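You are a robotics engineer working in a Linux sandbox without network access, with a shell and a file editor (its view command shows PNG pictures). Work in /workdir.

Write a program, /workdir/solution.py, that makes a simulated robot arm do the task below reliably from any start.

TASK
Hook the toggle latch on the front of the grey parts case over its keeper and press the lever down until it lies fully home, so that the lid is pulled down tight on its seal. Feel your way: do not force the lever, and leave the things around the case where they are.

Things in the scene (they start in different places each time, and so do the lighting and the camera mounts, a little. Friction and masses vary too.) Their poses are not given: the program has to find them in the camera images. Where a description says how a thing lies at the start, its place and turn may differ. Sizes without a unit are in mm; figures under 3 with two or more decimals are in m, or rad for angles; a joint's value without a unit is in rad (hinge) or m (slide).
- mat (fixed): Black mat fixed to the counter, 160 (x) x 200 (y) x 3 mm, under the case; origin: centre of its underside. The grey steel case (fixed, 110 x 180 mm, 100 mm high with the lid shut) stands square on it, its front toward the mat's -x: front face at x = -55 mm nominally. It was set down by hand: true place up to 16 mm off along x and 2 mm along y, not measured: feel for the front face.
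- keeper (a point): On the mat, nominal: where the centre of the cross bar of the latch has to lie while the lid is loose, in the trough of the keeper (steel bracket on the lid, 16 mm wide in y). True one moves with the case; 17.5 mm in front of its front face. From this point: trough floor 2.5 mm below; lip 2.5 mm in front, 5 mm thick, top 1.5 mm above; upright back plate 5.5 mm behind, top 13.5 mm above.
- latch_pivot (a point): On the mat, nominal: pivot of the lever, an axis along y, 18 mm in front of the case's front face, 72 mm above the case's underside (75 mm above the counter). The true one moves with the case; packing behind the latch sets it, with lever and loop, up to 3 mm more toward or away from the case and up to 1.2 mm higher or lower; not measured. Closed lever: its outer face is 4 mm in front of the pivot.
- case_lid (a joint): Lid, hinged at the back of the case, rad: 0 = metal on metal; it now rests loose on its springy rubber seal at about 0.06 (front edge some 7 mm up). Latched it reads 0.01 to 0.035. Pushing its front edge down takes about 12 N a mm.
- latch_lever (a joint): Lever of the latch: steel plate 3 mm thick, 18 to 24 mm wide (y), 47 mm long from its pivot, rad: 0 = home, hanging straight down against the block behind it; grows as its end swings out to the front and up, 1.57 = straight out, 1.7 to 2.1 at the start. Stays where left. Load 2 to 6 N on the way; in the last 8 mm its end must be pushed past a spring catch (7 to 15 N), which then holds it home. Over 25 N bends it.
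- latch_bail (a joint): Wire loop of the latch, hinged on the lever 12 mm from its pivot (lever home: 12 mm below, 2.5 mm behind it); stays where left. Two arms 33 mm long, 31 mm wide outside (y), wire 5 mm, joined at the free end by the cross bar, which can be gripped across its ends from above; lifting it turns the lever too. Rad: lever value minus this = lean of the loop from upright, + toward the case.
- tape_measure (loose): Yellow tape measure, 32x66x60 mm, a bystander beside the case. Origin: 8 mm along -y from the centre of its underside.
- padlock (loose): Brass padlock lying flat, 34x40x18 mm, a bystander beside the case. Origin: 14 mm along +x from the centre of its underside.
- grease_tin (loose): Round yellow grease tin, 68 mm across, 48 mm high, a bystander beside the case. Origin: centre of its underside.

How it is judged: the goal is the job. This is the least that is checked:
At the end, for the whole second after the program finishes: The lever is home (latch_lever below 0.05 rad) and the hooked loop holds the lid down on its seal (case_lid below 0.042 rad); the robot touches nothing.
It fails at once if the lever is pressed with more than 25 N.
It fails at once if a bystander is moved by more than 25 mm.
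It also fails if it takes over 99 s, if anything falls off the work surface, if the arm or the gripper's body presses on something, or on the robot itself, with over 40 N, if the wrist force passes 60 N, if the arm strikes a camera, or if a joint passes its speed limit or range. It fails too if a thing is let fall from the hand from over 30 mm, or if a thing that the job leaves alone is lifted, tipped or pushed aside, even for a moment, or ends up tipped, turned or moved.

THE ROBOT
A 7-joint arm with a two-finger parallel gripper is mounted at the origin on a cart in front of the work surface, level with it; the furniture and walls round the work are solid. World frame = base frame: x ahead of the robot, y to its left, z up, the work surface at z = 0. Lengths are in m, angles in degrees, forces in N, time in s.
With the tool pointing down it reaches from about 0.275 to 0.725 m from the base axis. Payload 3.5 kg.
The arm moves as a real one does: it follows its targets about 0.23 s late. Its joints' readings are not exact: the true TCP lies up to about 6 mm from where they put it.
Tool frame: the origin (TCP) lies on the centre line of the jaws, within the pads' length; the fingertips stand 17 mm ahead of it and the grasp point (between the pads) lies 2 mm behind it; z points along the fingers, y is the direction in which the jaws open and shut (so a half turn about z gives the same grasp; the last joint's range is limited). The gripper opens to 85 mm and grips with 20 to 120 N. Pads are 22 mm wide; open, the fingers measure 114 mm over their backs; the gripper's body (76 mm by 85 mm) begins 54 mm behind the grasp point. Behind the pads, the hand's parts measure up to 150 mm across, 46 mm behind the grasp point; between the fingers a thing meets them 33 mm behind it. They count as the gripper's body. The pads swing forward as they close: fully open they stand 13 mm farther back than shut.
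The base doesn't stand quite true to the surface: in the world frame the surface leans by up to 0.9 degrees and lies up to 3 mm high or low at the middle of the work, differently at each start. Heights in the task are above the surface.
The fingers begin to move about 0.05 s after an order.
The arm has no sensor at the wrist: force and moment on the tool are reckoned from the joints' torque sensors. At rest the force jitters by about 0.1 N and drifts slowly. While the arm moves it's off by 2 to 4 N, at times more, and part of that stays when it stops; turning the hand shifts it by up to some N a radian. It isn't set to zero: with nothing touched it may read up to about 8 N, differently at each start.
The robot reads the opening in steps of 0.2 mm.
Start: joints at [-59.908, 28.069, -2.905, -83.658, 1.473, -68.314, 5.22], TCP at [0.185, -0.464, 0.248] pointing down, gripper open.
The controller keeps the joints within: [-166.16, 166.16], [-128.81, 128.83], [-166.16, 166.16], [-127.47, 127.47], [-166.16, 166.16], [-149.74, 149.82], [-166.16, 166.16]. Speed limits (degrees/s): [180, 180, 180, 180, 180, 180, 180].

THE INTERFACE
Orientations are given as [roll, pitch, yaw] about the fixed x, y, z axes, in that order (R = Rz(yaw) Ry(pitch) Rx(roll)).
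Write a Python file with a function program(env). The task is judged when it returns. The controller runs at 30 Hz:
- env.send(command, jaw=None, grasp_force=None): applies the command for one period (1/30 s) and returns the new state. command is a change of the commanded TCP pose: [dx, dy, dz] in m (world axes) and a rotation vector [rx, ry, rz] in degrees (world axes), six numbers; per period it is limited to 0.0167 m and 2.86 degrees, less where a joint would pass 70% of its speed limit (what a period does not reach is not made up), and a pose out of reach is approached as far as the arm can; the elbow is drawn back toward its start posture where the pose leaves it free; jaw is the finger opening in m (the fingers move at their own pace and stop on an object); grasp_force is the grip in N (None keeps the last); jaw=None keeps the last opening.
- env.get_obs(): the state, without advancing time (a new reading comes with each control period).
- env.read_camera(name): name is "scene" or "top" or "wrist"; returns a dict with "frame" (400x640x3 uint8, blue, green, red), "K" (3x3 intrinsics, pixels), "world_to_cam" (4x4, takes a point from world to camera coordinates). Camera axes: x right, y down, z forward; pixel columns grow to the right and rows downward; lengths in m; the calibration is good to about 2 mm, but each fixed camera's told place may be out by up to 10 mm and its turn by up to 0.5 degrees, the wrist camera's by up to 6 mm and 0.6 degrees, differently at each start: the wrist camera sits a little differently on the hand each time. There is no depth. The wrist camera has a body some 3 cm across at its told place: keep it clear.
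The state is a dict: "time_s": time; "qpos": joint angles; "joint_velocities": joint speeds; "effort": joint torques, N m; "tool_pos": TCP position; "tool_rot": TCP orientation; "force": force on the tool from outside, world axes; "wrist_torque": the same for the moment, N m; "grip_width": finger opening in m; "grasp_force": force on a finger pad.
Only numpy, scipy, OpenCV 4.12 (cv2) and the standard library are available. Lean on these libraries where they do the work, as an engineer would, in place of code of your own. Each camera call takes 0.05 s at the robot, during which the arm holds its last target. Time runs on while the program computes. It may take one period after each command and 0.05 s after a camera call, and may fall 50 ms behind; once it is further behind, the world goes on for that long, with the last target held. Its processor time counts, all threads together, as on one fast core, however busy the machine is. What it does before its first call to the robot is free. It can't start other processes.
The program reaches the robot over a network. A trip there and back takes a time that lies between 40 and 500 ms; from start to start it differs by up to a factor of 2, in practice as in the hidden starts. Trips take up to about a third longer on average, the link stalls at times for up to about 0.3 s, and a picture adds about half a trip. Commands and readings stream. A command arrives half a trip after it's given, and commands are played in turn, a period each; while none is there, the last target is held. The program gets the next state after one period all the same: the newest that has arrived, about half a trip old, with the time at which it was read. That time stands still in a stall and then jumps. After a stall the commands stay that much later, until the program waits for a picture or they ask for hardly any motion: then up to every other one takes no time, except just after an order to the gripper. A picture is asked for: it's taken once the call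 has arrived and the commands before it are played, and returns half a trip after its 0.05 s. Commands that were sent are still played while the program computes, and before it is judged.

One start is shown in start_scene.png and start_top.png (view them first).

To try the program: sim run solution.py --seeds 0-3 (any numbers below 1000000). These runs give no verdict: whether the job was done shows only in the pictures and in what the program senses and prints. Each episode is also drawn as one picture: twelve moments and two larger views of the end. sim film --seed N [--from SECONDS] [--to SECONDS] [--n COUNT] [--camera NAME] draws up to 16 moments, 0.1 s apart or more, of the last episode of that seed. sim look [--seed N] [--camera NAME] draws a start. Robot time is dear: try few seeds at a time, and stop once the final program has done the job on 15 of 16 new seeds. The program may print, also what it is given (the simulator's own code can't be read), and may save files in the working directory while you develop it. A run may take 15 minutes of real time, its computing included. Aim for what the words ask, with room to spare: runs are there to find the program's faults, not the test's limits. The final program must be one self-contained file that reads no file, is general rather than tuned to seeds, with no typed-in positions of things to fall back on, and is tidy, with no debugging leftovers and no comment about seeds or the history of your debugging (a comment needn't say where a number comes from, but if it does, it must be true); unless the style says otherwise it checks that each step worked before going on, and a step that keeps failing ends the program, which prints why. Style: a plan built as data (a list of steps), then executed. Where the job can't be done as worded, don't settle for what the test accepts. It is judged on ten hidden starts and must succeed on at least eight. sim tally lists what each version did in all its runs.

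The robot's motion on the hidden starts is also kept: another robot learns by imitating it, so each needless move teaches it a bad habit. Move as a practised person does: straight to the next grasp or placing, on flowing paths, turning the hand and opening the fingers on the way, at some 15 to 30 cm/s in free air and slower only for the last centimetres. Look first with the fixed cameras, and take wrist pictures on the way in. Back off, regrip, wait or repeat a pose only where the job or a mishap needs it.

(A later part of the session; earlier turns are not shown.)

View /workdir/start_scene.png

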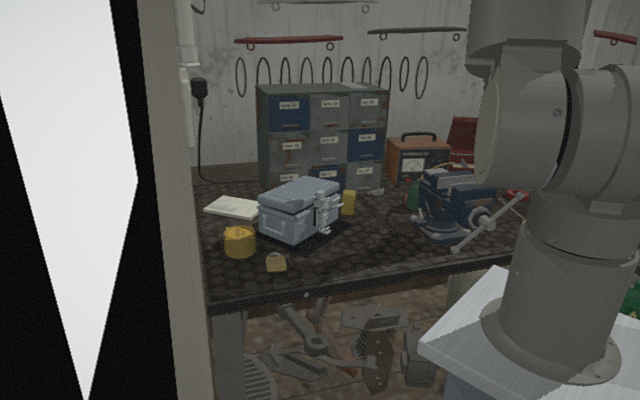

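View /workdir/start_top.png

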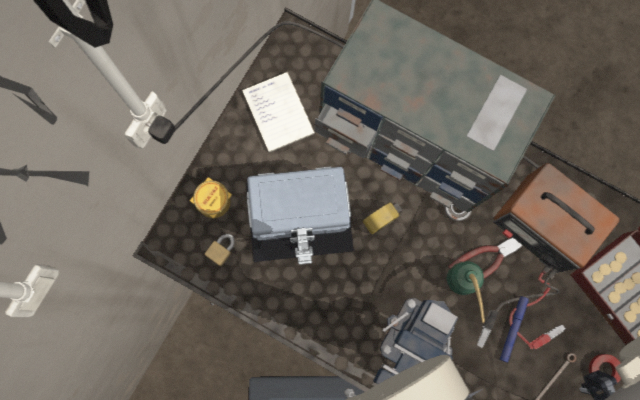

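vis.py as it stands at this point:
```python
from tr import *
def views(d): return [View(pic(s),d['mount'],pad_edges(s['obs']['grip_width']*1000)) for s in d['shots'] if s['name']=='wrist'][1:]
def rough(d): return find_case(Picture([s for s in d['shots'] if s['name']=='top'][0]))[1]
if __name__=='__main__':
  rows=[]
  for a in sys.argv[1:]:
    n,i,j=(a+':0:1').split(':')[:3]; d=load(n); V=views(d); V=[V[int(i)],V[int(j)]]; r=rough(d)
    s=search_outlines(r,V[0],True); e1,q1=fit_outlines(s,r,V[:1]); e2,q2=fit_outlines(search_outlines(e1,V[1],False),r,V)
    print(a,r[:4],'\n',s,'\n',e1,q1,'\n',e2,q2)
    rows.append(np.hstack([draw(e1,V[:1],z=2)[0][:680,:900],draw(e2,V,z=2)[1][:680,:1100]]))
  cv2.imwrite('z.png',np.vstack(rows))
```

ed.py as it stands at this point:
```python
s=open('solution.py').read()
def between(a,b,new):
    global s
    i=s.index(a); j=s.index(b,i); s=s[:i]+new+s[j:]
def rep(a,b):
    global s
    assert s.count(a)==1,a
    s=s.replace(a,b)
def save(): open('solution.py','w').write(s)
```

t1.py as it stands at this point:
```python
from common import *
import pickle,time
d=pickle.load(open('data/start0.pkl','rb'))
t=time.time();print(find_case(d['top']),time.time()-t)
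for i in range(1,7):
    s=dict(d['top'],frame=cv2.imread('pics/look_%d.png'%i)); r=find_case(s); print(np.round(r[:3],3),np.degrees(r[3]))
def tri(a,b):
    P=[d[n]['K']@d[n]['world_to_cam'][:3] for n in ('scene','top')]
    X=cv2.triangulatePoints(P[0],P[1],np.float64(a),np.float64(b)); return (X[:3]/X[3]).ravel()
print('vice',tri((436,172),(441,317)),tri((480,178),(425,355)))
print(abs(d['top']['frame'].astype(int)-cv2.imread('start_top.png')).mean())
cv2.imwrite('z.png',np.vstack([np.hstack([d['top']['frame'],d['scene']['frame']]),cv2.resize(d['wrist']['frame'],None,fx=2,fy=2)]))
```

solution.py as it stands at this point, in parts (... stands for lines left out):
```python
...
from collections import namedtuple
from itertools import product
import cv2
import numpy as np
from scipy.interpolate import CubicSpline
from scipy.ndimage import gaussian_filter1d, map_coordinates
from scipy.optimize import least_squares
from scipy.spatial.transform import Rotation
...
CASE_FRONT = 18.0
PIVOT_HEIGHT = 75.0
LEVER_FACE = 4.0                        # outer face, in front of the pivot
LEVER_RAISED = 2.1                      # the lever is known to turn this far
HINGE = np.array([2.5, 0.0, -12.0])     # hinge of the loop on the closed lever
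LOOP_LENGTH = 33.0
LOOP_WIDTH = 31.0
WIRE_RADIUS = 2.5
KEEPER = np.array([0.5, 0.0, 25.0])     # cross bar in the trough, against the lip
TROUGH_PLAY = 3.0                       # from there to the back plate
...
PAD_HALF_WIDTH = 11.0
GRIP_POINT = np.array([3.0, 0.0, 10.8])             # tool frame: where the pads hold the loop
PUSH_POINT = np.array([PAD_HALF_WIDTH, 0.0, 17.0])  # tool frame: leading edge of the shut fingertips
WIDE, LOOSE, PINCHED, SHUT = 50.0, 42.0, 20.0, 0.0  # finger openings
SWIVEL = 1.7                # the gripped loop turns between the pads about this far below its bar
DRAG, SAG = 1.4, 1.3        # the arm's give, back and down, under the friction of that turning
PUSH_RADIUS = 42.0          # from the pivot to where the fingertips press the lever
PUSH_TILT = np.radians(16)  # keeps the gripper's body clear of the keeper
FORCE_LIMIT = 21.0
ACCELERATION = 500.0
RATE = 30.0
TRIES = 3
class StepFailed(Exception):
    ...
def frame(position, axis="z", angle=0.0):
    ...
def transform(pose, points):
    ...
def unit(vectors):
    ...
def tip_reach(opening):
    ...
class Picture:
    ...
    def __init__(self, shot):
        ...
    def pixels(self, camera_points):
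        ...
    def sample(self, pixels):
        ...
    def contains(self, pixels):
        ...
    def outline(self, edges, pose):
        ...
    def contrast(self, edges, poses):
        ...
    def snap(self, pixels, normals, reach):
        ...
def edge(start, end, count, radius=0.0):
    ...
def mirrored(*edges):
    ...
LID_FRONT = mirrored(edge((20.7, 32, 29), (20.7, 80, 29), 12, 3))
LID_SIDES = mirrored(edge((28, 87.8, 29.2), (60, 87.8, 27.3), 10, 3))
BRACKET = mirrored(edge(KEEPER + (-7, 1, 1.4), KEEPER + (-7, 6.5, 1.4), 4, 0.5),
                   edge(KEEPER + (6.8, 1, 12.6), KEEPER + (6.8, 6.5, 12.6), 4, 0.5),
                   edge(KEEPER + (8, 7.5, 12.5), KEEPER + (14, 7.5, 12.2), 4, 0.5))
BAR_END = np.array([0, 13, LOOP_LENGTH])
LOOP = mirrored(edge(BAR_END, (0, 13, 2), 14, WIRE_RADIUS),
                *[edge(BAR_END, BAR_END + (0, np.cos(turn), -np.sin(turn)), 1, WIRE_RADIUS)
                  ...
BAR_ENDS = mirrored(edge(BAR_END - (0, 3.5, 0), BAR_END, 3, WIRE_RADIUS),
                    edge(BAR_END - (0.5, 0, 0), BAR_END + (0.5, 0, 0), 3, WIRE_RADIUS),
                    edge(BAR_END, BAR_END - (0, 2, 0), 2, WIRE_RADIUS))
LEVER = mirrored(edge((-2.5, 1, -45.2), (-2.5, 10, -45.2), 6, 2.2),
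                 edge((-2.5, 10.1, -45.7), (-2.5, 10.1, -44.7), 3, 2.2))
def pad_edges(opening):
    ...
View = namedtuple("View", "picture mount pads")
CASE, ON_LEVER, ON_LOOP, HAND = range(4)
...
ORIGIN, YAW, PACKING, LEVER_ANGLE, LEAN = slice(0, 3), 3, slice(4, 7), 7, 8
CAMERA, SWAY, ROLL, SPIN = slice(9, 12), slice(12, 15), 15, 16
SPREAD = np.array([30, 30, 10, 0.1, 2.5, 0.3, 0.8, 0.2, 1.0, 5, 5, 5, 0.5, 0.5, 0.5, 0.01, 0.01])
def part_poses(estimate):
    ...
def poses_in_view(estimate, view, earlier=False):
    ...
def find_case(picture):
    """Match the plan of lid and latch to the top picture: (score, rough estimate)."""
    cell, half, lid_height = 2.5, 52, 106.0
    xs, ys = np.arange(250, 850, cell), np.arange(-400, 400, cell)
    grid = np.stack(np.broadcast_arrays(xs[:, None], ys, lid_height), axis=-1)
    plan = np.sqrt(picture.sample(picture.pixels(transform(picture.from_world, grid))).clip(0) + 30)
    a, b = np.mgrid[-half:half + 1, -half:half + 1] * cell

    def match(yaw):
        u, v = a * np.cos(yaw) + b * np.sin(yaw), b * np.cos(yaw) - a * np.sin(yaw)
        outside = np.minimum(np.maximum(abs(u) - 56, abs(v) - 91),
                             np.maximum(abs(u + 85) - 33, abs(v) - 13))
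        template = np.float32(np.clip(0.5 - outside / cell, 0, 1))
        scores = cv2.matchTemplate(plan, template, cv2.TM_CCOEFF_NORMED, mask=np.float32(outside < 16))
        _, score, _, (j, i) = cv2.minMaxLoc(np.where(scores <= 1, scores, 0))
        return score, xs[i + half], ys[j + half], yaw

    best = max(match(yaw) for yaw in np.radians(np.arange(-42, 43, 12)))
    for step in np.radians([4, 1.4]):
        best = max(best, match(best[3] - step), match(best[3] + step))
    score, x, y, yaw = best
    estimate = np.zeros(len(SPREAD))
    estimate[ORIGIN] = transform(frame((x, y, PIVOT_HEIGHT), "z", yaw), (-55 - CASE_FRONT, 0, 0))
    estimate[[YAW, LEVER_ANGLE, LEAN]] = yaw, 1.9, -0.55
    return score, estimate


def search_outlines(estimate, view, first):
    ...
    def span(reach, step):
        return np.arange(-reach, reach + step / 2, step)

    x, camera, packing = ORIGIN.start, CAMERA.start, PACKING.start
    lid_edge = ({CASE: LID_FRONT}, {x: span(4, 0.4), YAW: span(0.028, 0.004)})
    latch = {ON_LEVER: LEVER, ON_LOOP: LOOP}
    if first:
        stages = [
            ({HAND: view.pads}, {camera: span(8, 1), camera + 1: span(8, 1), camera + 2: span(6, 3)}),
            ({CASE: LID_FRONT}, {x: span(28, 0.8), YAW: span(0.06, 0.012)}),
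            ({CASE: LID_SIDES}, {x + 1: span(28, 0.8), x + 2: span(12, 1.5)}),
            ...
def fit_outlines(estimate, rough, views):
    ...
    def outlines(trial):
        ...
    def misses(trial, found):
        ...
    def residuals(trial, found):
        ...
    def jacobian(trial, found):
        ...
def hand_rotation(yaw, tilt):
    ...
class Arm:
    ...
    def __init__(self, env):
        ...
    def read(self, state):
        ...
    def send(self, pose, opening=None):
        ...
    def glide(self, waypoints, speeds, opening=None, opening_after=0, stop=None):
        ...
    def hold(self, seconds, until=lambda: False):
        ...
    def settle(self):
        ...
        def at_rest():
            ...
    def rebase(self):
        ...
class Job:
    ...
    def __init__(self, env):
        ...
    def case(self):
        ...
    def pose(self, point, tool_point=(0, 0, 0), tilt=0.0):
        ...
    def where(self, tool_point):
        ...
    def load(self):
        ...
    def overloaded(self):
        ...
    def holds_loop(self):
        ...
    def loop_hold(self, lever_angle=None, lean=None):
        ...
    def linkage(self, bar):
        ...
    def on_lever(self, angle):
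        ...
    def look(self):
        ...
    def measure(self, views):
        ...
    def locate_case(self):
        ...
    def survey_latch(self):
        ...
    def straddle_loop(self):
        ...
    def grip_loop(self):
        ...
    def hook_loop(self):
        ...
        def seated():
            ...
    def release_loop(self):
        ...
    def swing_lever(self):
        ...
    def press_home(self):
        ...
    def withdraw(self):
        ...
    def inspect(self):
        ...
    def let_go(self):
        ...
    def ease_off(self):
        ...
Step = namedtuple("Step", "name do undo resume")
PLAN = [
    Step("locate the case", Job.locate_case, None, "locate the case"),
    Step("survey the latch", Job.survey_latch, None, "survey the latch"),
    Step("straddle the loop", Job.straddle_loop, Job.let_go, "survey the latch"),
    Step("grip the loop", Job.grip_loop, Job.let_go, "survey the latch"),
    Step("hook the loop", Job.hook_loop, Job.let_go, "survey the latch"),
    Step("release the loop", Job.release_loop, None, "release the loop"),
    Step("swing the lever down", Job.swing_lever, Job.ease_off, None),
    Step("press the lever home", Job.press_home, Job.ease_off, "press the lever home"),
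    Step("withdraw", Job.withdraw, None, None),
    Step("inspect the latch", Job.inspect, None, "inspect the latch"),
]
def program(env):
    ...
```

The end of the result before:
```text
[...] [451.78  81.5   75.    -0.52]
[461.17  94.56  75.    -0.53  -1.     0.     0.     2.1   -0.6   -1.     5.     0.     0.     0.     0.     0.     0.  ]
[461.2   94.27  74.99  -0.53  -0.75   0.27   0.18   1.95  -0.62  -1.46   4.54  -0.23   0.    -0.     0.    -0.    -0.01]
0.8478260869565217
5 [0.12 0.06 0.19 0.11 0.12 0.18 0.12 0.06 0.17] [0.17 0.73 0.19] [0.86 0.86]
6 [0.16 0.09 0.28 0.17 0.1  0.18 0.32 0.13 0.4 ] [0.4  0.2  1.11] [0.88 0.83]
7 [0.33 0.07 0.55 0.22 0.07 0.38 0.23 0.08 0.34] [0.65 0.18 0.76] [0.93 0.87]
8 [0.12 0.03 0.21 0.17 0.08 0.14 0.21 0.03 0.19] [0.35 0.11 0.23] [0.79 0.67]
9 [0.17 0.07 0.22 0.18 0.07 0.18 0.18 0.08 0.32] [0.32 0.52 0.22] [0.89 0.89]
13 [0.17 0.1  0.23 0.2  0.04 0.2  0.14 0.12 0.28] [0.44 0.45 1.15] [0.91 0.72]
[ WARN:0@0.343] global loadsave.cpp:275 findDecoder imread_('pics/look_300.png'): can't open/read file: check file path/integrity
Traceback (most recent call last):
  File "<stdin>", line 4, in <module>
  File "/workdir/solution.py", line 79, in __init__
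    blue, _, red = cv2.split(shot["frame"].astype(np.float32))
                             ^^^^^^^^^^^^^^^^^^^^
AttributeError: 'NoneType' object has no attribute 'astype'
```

```bash
cd /workdir; ls pics | tr '\n' ' '; sim look --seed 300 --camera top
```

```text
film_12_6.png film_12_7.png film_12_8.png film_12_9.png film_16_10.png film_16_7.png film_16_8.png film_16_9.png film_17_11.png film_25_100.png film_25_101.png film_25_102.png film_25_103.png film_25_104.png film_25_105.png film_25_106.png film_25_107.png film_27_100.png film_27_103.png film_2_1.png film_3_3.png film_4_2.png film_8_0.png film_8_1.png film_8_4.png film_8_5.png look_1.png look_10.png look_11.png look_12.png look_13.png look_14.png look_15.png look_16.png look_17.png look_18.png look_19.png look_2.png look_20.png look_21.png look_22.png look_23.png look_24.png look_25.png look_26.png look_27.png look_28.png look_29.png look_3.png look_30.png look_31.png look_32.png look_33.png look_34.png look_35.png look_36.png look_37.png look_38.png look_39.png look_4.png look_40.png look_41.png look_42.png look_43.png look_44.png look_45.png look_46.png look_47.png look_48.png look_49.png look_5.png look_50.png look_51.png look_52.png look_53.png look_54.png look_6.png look_7.png look_8.png look_9.png part_0_1.png part_1_5.png picture: /workdir/pics/look_55.png
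```

```bash
cd /workdir; python3 - <<'E'
from vis import *
top=load(5)['shots'][1]; R=[]
for s in range(300,348):
    f=cv2.imread('pics/look_%d.png'%(s-293)); sc,e=find_case(Picture(dict(top,frame=f))); R.append((s,sc,e[0],e[1],np.degrees(e[3])))
R=np.array(R); R=R[R[:,4].argsort()]; print(R)
im=[cv2.putText(cv2.imread('pics/look_%d.png'%(s-293))[60:,120:540].copy(),'%d'%s,(5,20),0,.7,(0,255,255),2) for s in R[[0,1,2,3,-4,-3,-2,-1],0]]
cv2.imwrite('m.png',np.vstack([np.hstack(im[:4]),np.hstack(im[4:])]))
E
```

View /workdir/m.png

```text
[[ 312.      0.93  425.91   19.94  -28.6 ]
 [ 346.      0.94  471.67   45.68  -20.6 ]
 [ 305.      0.93  400.04   78.36  -16.6 ]
 [ 336.      0.9   492.12  -30.61  -15.4 ]
 [ 319.      0.92  414.17  -39.84  -14.  ]
 [ 311.      0.94  431.26  -14.08  -12.6 ]
 [ 314.      0.93  453.11   17.68  -10.  ]
 [ 300.      0.93  425.61  -69.82  -10.  ]
 [ 327.      0.91  493.11  -22.32  -10.  ]
 [ 342.      0.94  508.11    2.68  -10.  ]
 [ 347.      0.93  477.82    3.42   -8.6 ]
 [ 313.      0.92  420.11  -45.6    -7.4 ]
 [ 307.      0.93  439.9   -42.37   -6.  ]
 [ 330.      0.93  427.4   -67.37   -6.  ]
 [ 331.      0.92  429.74  -56.65   -4.6 ]
 [ 334.      0.94  464.63   26.83   -3.4 ]
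 [ 335.      0.92  494.63   16.83   -3.4 ]
 [ 345.      0.91  447.04   30.05   -2.  ]
 [ 338.      0.93  437.04  -34.95   -2.  ]
 [ 302.      0.94  439.54  -34.95   -2.  ]
 [ 303.      0.93  439.54   37.55   -2.  ]
 [ 344.      0.91  499.54  -22.45   -2.  ]
 [ 340.      0.92  467.     50.76   -0.6 ]
 [ 326.      0.93  469.5    20.76   -0.6 ]
 [ 318.      0.94  437.     39.24    0.6 ]
 [ 325.      0.93  442.    -15.76    0.6 ]
 [ 324.      0.94  427.04   24.95    2.  ]
 [ 309.      0.93  477.24 -100.85    4.6 ]
 [ 332.      0.93  414.74  -35.85    4.6 ]
 [ 328.      0.89  527.4   -32.63    6.  ]
 [ 304.      0.92  467.4    67.37    6.  ]
 [ 320.      0.92  497.61   15.6     7.4 ]
 [ 310.      0.9   452.82   61.58    8.6 ]
 [ 315.      0.88  507.82   39.08    8.6 ]
 [ 308.      0.93  432.82   31.58    8.6 ]
 [ 341.      0.94  465.32   39.08    8.6 ]
 [ 322.      0.92  435.32   14.08    8.6 ]
 [ 339.      0.92  466.26   44.08   12.6 ]
 [ 306.      0.93  466.26  -38.42   12.6 ]
 [ 317.      0.93  407.12   13.11   15.4 ]
 [ 333.      0.93  442.12  -69.39   15.4 ]
 [ 301.      0.9   515.57  -85.06   18.  ]
 [ 343.      0.87  419.17  -68.18   20.6 ]
 [ 321.      0.93  434.17   36.82   20.6 ]
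 [ 323.      0.93  441.13  -17.89   24.6 ]
 [ 337.      0.93  480.19   11.41   27.4 ]
 [ 329.      0.93  457.69   -0.53   31.4 ]
 [ 316.      0.88  461.39    3.98   36.6 ]]
```

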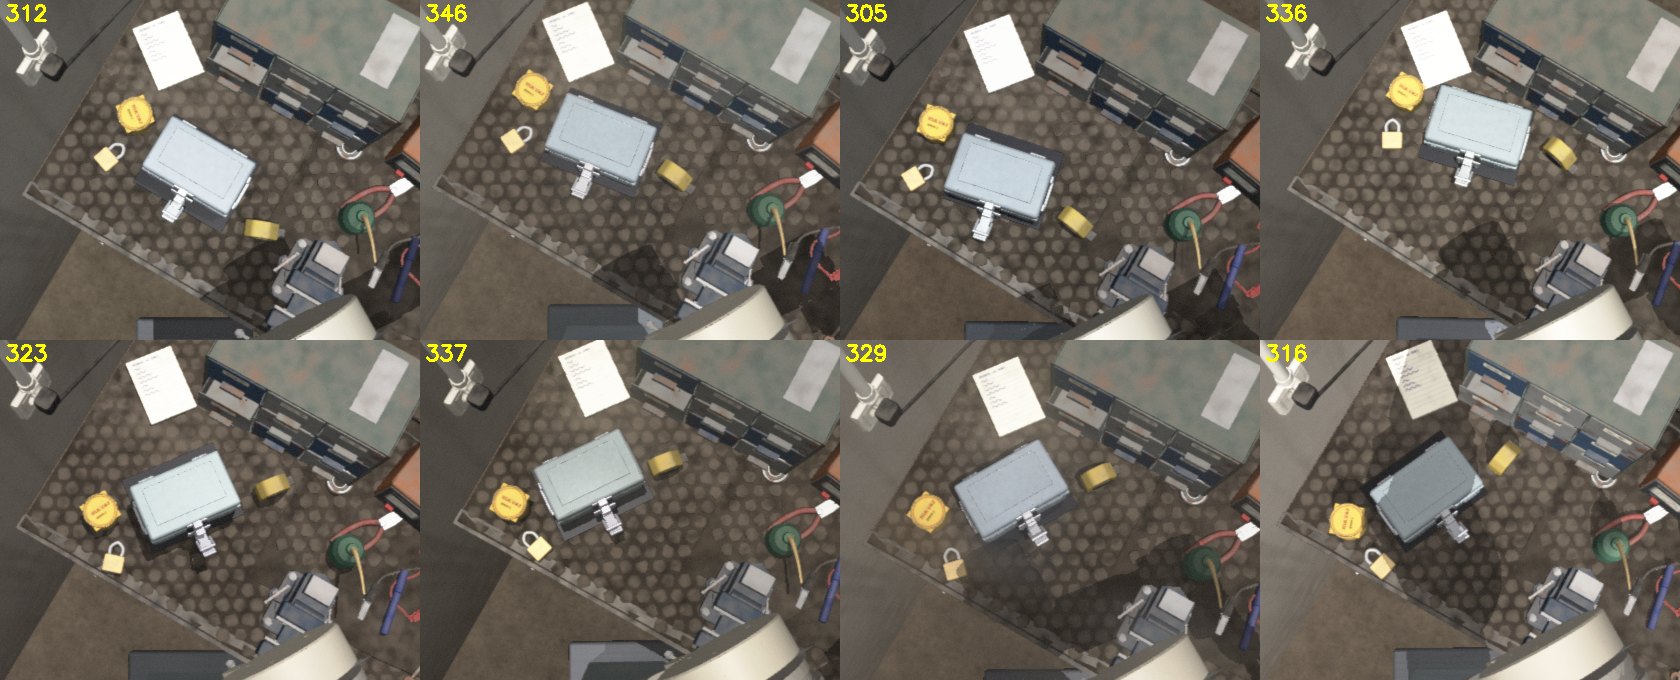

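```bash
cd /workdir; python3 - <<'E'
from ed import *
rep('np.arange(-42, 43, 12)','np.arange(-54, 55, 12)'); rep('{x: span(28, 0.8)','{x: span(36, 0.9)'); rep('{x + 1: span(28, 0.8)','{x + 1: span(36, 0.9)'); save()
E
cat solution.py p_dev.py > dev.py; sim run dev.py --seeds 305,317,343,316,100 | grep -v drawn; python3 rep.py 16 17 18 19 20
```

View /workdir/m.png

```text
seed 305: ran (13.61 s, 0.45 s of it while the program computed)
  peaks (forces smoothed over 0.04 s; joint_speed as a share of its limit): {'wrist_N': 14.07, 'joint_speed': 0.21}
  printed:
    Latched: the lever was felt to reach its block and the bar is seen in the keeper.
    log 18_2676
seed 317: ran (13.99 s, 0.41 s of it while the program computed)
  peaks (forces smoothed over 0.04 s; joint_speed as a share of its limit): {'wrist_N': 9.18, 'joint_speed': 0.2}
  printed:
    Latched: the lever was felt to reach its block and the bar is seen in the keeper.
    log 17_2680
seed 343: ran (13.48 s, 0.36 s of it while the program computed)
  peaks (forces smoothed over 0.04 s; joint_speed as a share of its limit): {'wrist_N': 12.87, 'joint_speed': 0.17}
  printed:
    Latched: the lever was felt to reach its block and the bar is seen in the keeper.
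    log 16_2683
seed 316: ran (14.32 s, 0.38 s of it while the program computed)
  peaks (forces smoothed over 0.04 s; joint_speed as a share of its limit): {'wrist_N': 8.67, 'joint_speed': 0.17}
  printed:
    Latched: the lever was felt to reach its block and the bar is seen in the keeper.
    log 19_2682
seed 100: ran (13.86 s, 0.39 s of it while the program computed)
  peaks (forces smoothed over 0.04 s; joint_speed as a share of its limit): {'wrist_N': 12.01, 'joint_speed': 0.22}
  printed:
    Latched: the lever was felt to reach its block and the bar is seen in the keeper.
    log 20_2711
5 run
run 16 t loca 0.0 surv 3.5 stra 5.2 grip 5.6 hook 7.1 rele 7.3 swin 9.6 pres 11.0 with 11.6 insp 12.1
  v1 [446.78 -66.    74.14   0.33  -2.26  -0.13   0.71   1.92  -0.54  -2.97  -1.4    0.49]
  v2 [446.89 -65.35  73.66   0.33  -2.91  -0.19   0.63   1.95  -0.53  -2.97  -1.41   0.49   0.25  -0.5    0.3   -0.    -0.  ]
  seat [ 3.29  0.34 25.81] F [-2.65  5.86  8.12] w 29.4 peak hook 10.4 swing 6.1 press 7.9 stop [ -0.94  -0.08 -39.36] q4 -122.6 q3 -9.3
run 17 t loca 0.0 surv 3.6 stra 5.3 grip 5.7 hook 7.1 rele 7.3 swin 9.6 pres 11.5 with 12.2 insp 12.7
  v1 [440.57   1.52  73.67   0.23  -1.14   0.02   0.33   1.94  -0.59  -0.21   4.73  -0.3 ]
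  v2 [440.39   1.01  73.51   0.23  -0.83  -0.08   0.22   1.95  -0.59  -0.23   4.73  -0.3   -0.14   0.42   0.17  -0.01   0.  ]
  seat [ 2.89  0.09 25.65] F [-6.21  2.44  4.13] w 29.5 peak hook 9.7 swing 7.5 press 10.5 stop [ -0.2   -0.07 -39.25] q4 -125.4 q3 -12.4
run 18 t loca 0.0 surv 3.7 stra 5.5 grip 5.8 hook 7.4 rele 7.5 swin 9.8 pres 11.2 with 11.8 insp 12.3
  v1 [433.43  67.87  73.67  -0.3   -3.61  -0.08   0.04   1.76  -0.75   0.96  -0.16   1.44]
  v2 [433.15  67.58  73.62  -0.3   -3.52  -0.01   0.15   1.73  -0.76   0.93  -0.24   1.44   0.06   0.3    0.05   0.01  -0.  ]
  seat [ 2.08 -0.05 25.78] F [-11.61   4.41   4.49] w 29.5 peak hook 14.0 swing 9.2 press 8.2 stop [  0.12  -0.14 -39.29] q4 -121.9 q3 -19.7
run 19 t loca 0.0 surv 3.8 stra 5.5 grip 5.9 hook 7.4 rele 7.7 swin 10.0 pres 11.8 with 12.4 insp 13.0
  v1 [468.54   4.8   76.44   0.61  -1.97  -0.04   0.39   1.91  -0.67   0.12  -2.14  -4.94]
  v2 [468.28   5.06  76.47   0.61  -1.92  -0.05   0.77   1.92  -0.67   0.13  -2.15  -4.97   0.32  -0.26  -0.04  -0.02   0.01]
  seat [ 2.8   0.16 25.95] F [-4.51  4.    5.24] w 29.5 peak hook 9.8 swing 7.0 press 7.8 stop [ -0.44  -0.1  -39.33] q4 -118.0 q3 -7.7
run 20 t loca 0.0 surv 3.9 stra 5.6 grip 6.1 hook 7.5 rele 7.7 swin 9.9 pres 11.4 with 12.0 insp 12.5
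  v1 [461.18  94.27  74.97  -0.53  -0.75   0.27   0.16   1.95  -0.62  -1.46   4.51  -0.27]
  v2 [460.66  94.58  74.81  -0.52  -0.46   0.12   0.52   1.96  -0.63  -1.06   5.15  -0.4    0.62   0.44   0.09   0.     0.01]
  seat [ 2.04  0.28 25.88] F [-9.22  0.91  4.98] w 29.5 peak hook 11.7 swing 7.9 press 12.8 stop [ -0.11   0.24 -39.28] q4 -113.5 q3 -21.4
```

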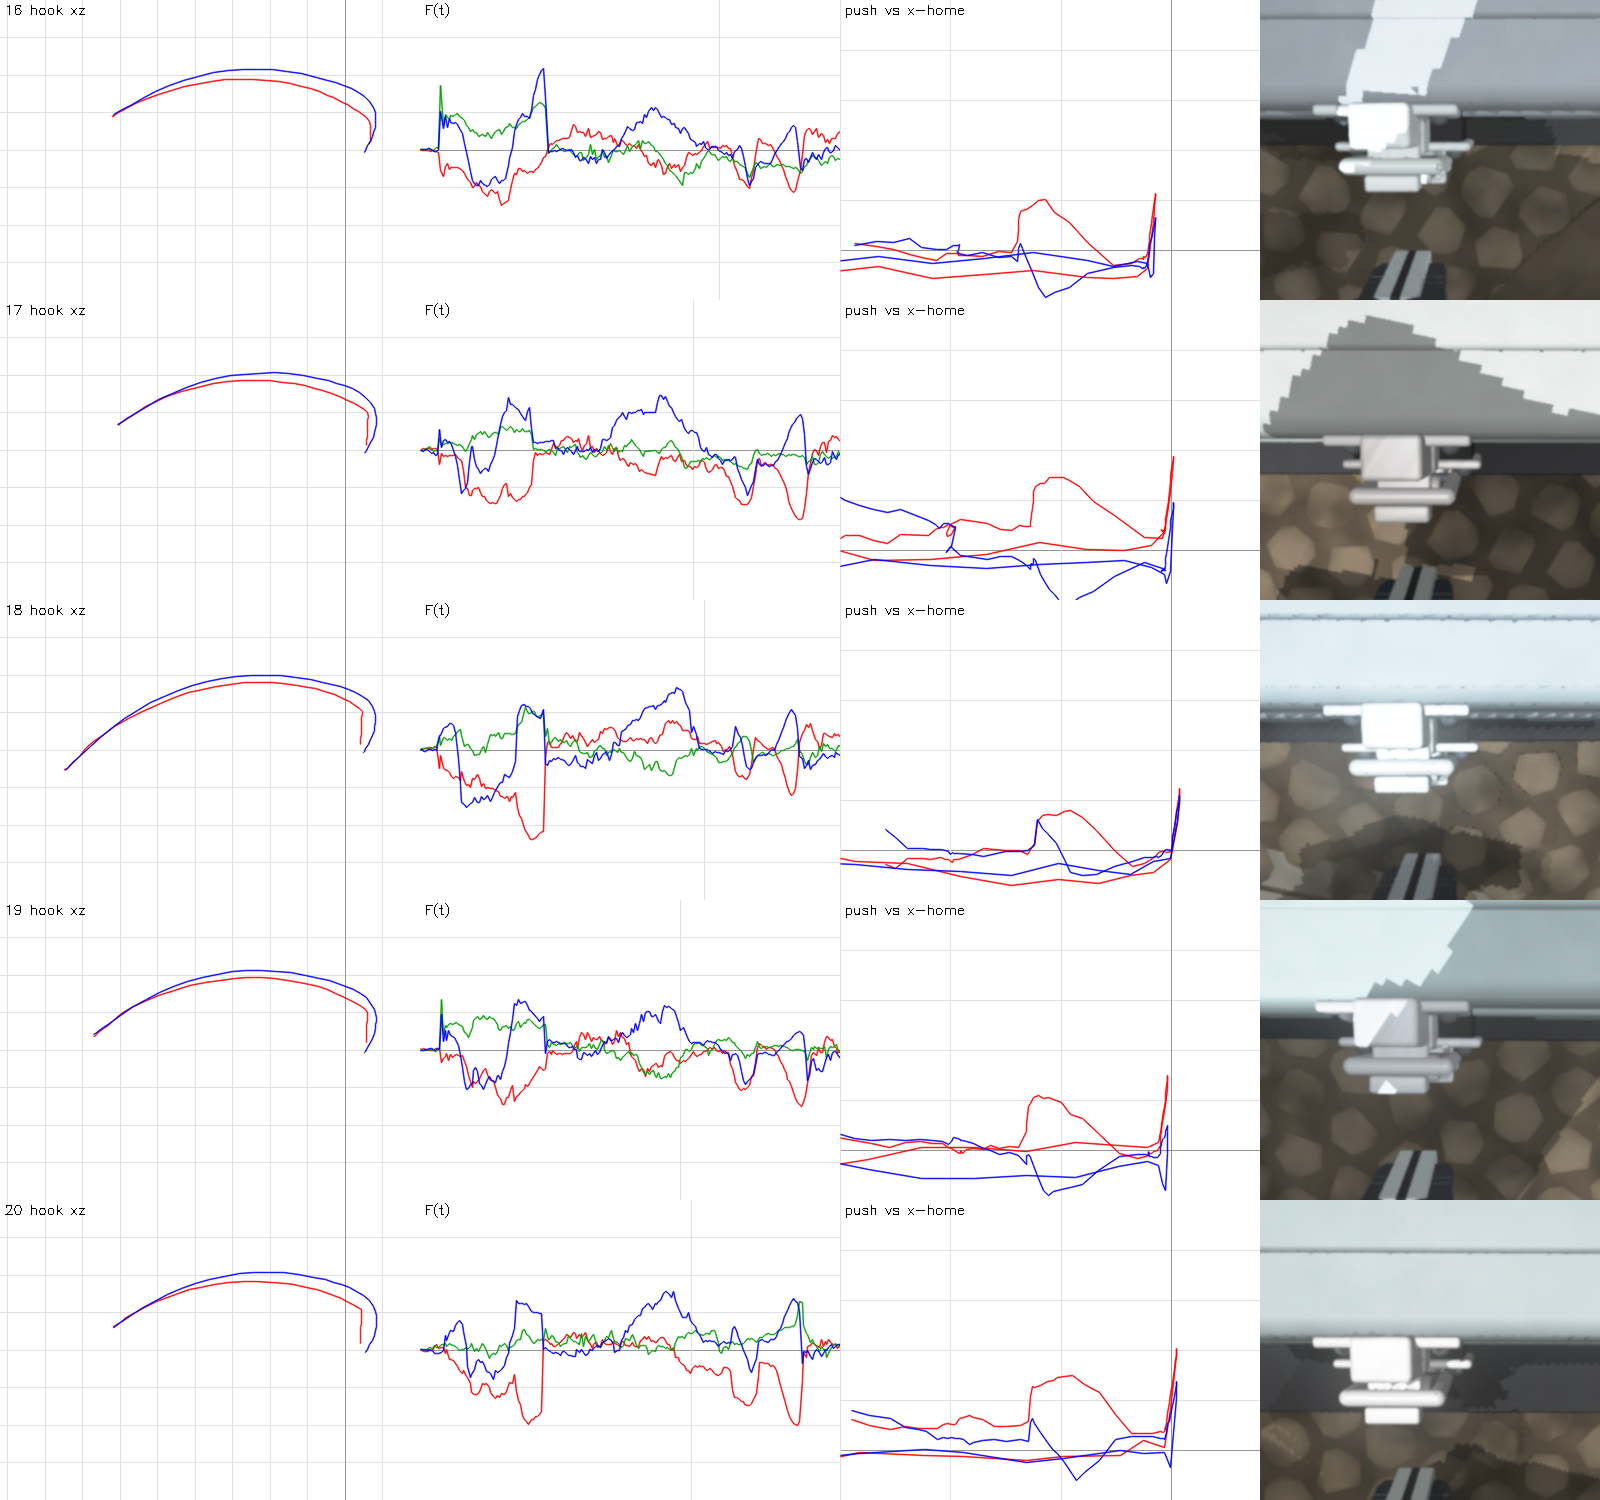

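```bash
cd /workdir; sim run solution.py --seeds 500-507 | tee f1.txt | grep -v drawn; if [ $(grep -c Latched f1.txt) -ge 8 ]; then sim run solution.py --seeds 508-515 | grep -v drawn; fi; sim tally; python3 - <<'E'
import cv2,glob,numpy as np
im=[cv2.putText(cv2.imread(f)[675:1125,:600][60:330,60:460].copy(),f[-7:-4],(5,260),0,.7,(0,255,255),2) for f in sorted(glob.glob('pics/film_*_5??.png'),key=lambda f:f[-7:])]
cv2.imwrite('m.png',np.vstack([np.hstack(im[i:i+4]) for i in range(0,len(im),4)]))
cv2.imwrite('z.png',cv2.imread(glob.glob('pics/film_*_503.png')[0]))
E
```

View /workdir/m.png

View /workdir/z.png

```text
seed 500: ran (13.94 s, 0.34 s of it while the program computed)
  peaks (forces smoothed over 0.04 s; joint_speed as a share of its limit): {'wrist_N': 10.65, 'joint_speed': 0.2}
  printed:
    Latched: the lever was felt to reach its block and the bar is seen in the keeper.
seed 501: ran (13.86 s, 0.39 s of it while the program computed)
  peaks (forces smoothed over 0.04 s; joint_speed as a share of its limit): {'wrist_N': 11.49, 'joint_speed': 0.2}
  printed:
    Latched: the lever was felt to reach its block and the bar is seen in the keeper.
seed 502: ran (15.01 s, 0.37 s of it while the program computed)
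  peaks (forces smoothed over 0.04 s; joint_speed as a share of its limit): {'wrist_N': 15.01, 'joint_speed': 0.21}
  printed:
    Latched: the lever was felt to reach its block and the bar is seen in the keeper.
seed 503: ran (13.4 s, 0.38 s of it while the program computed)
  peaks (forces smoothed over 0.04 s; joint_speed as a share of its limit): {'wrist_N': 9.25, 'joint_speed': 0.2}
  printed:
    Latched: the lever was felt to reach its block and the bar is seen in the keeper.
seed 504: ran (13.23 s, 0.33 s of it while the program computed)
  peaks (forces smoothed over 0.04 s; joint_speed as a share of its limit): {'wrist_N': 9.74, 'joint_speed': 0.2}
  printed:
    Latched: the lever was felt to reach its block and the bar is seen in the keeper.
seed 505: ran (14.0 s, 0.36 s of it while the program computed)
  peaks (forces smoothed over 0.04 s; joint_speed as a share of its limit): {'wrist_N': 15.95, 'joint_speed': 0.2}
  printed:
    Latched: the lever was felt to reach its block and the bar is seen in the keeper.
seed 506: ran (13.81 s, 0.37 s of it while the program computed)
  peaks (forces smoothed over 0.04 s; joint_speed as a share of its limit): {'wrist_N': 12.52, 'joint_speed': 0.21}
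  printed:
    Latched: the lever was felt to reach its block and the bar is seen in the keeper.
seed 507: ran (14.05 s, 0.33 s of it while the program computed)
  peaks (forces smoothed over 0.04 s; joint_speed as a share of its limit): {'wrist_N': 9.75, 'joint_speed': 0.21}
  printed:
    Latched: the lever was felt to reach its block and the bar is seen in the keeper.
8 run
seed 508: ran (13.61 s, 0.37 s of it while the program computed)
  peaks (forces smoothed over 0.04 s; joint_speed as a share of its limit): {'wrist_N': 9.41, 'joint_speed': 0.21}
  printed:
    Latched: the lever was felt to reach its block and the bar is seen in the keeper.
seed 509: ran (13.27 s, 0.37 s of it while the program computed)
  peaks (forces smoothed over 0.04 s; joint_speed as a share of its limit): {'wrist_N': 9.62, 'joint_speed': 0.2}
  printed:
    Latched: the lever was felt to reach its block and the bar is seen in the keeper.
seed 510: ran (13.21 s, 0.37 s of it while the program computed)
  peaks (forces smoothed over 0.04 s; joint_speed as a share of its limit): {'wrist_N': 9.46, 'joint_speed': 0.21}
  printed:
    Latched: the lever was felt to reach its block and the bar is seen in the keeper.
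seed 511: ran (14.18 s, 0.34 s of it while the program computed)
  peaks (forces smoothed over 0.04 s; joint_speed as a share of its limit): {'wrist_N': 11.3, 'joint_speed': 0.2}
  printed:
    Latched: the lever was felt to reach its block and the bar is seen in the keeper.
seed 512: ran (14.15 s, 0.39 s of it while the program computed)
  peaks (forces smoothed over 0.04 s; joint_speed as a share of its limit): {'wrist_N': 13.52, 'joint_speed': 0.2}
  printed:
    Latched: the lever was felt to reach its block and the bar is seen in the keeper.
seed 513: ran (13.65 s, 0.37 s of it while the program computed)
  peaks (forces smoothed over 0.04 s; joint_speed as a share of its limit): {'wrist_N': 10.26, 'joint_speed': 0.21}
  printed:
    Latched: the lever was felt to reach its block and the bar is seen in the keeper.
seed 514: ran (14.05 s, 0.3 s of it while the program computed)
  peaks (forces smoothed over 0.04 s; joint_speed as a share of its limit): {'wrist_N': 11.32, 'joint_speed': 0.2}
  printed:
    Latched: the lever was felt to reach its block and the bar is seen in the keeper.
seed 515: ran (13.21 s, 0.34 s of it while the program computed)
  peaks (forces smoothed over 0.04 s; joint_speed as a share of its limit): {'wrist_N': 8.85, 'joint_speed': 0.21}
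  printed:
    Latched: the lever was felt to reach its block and the bar is seen in the keeper.
8 run
version 1, cap.py: 1 runs, on seeds 0; peak wrist force 0 N, highest fall 0 mm, largest shift of a thing to be left alone 0 mm
version 2, ex1.py: 1 runs, on seeds 1; peak wrist force 10 N, highest fall 0 mm, largest shift of a thing to be left alone 0 mm
version 3, ex1.py: 1 runs, on seeds 3; peak wrist force 1 N, highest fall 0 mm, largest shift of a thing to be left alone 0 mm
version 4, ex2.py: 1 runs, on seeds 2; peak wrist force 19 N, highest fall 0 mm, largest shift of a thing to be left alone 0 mm
version 5, dev.py: 4 runs, on seeds 0-1,4-5; peak wrist force 12 N, highest fall 0 mm, largest shift of a thing to be left alone 0 mm
version 6, dev.py: 4 runs, on seeds 6-9; peak wrist force 21 N, highest fall 0 mm, largest shift of a thing to be left alone 0 mm
version 7, dev_side.py: 4 runs, on seeds 7-10; peak wrist force 17 N, highest fall 0 mm, largest shift of a thing to be left alone 0 mm
version 8, dev_fault.py: 1 runs, on seeds 11; peak wrist force 25 N, highest fall 0 mm, largest shift of a thing to be left alone 0 mm
version 9, solution.py: 8 runs, on seeds 100-107; peak wrist force 14 N, highest fall 0 mm, largest shift of a thing to be left alone 0 mm
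version 10, dev_s.py: 2 runs, on seeds 100,103; peak wrist force 1 N, highest fall 0 mm, largest shift of a thing to be left alone 0 mm
version 11, dev.py: 5 runs, on seeds 100,305,316-317,343; peak wrist force 14 N, highest fall 0 mm, largest shift of a thing to be left alone 0 mm
version 12, solution.py as it stands: 16 runs, on seeds 500-515; peak wrist force 16 N, highest fall 0 mm, largest shift of a thing to be left alone 0 mm
```

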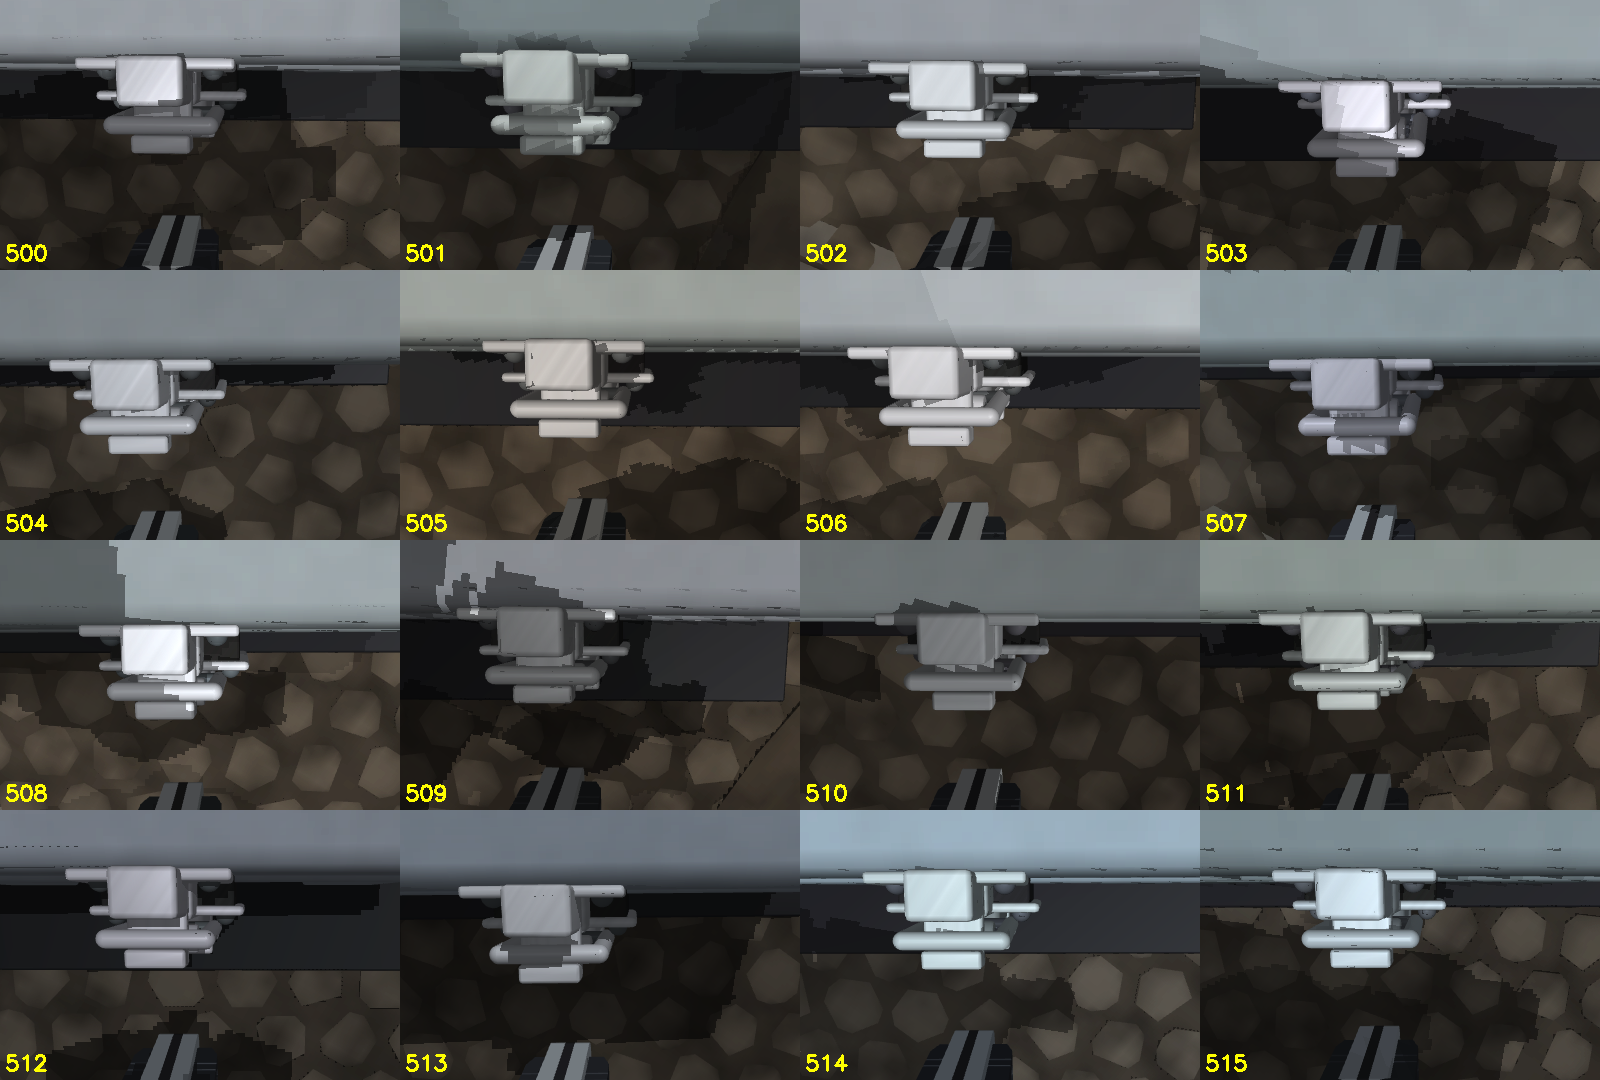

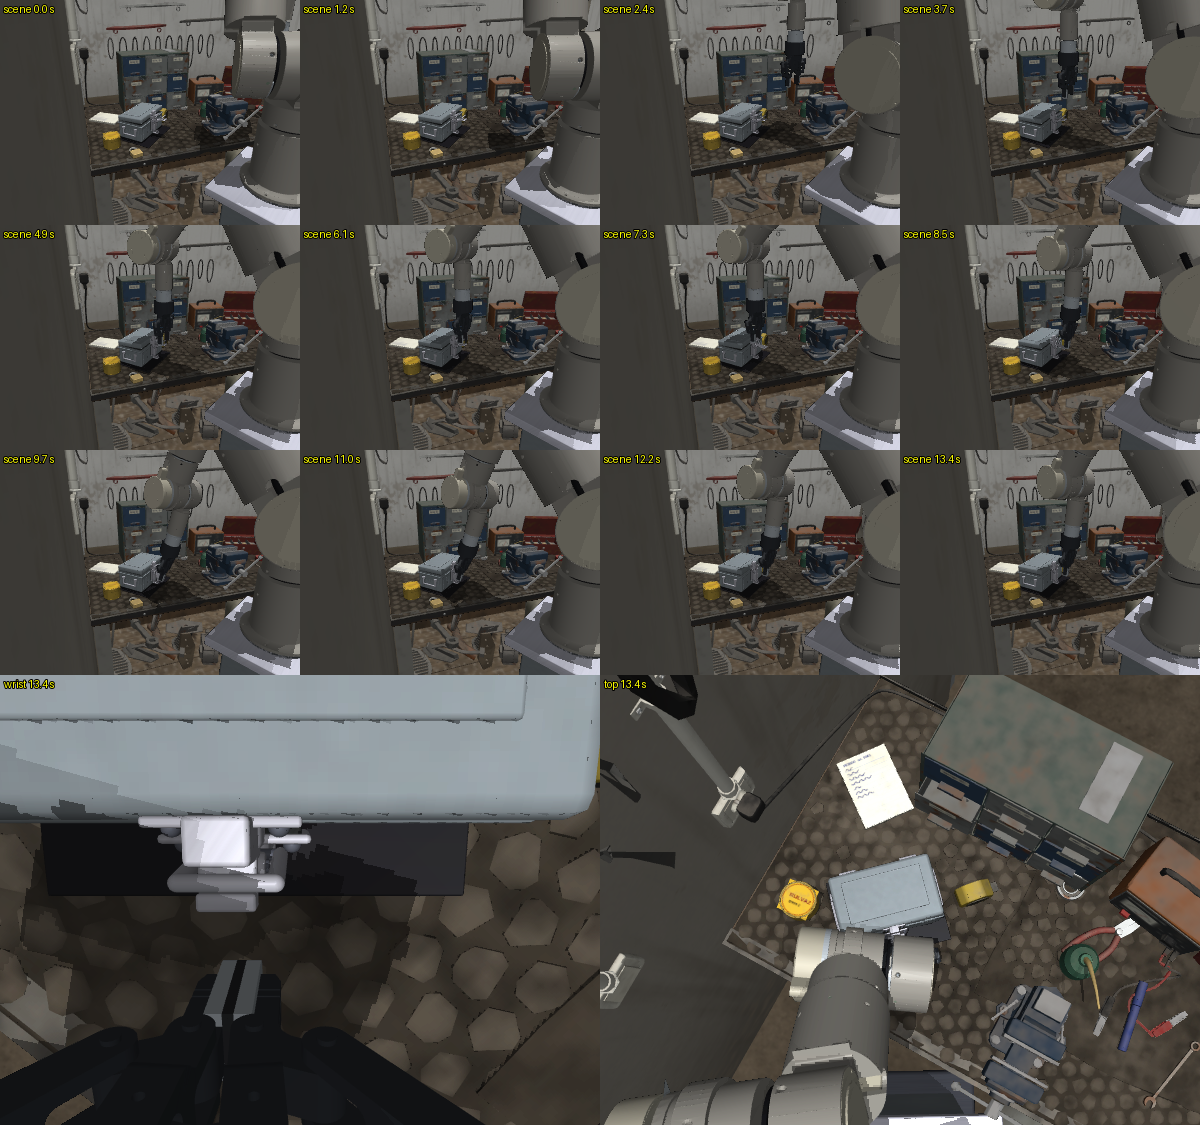

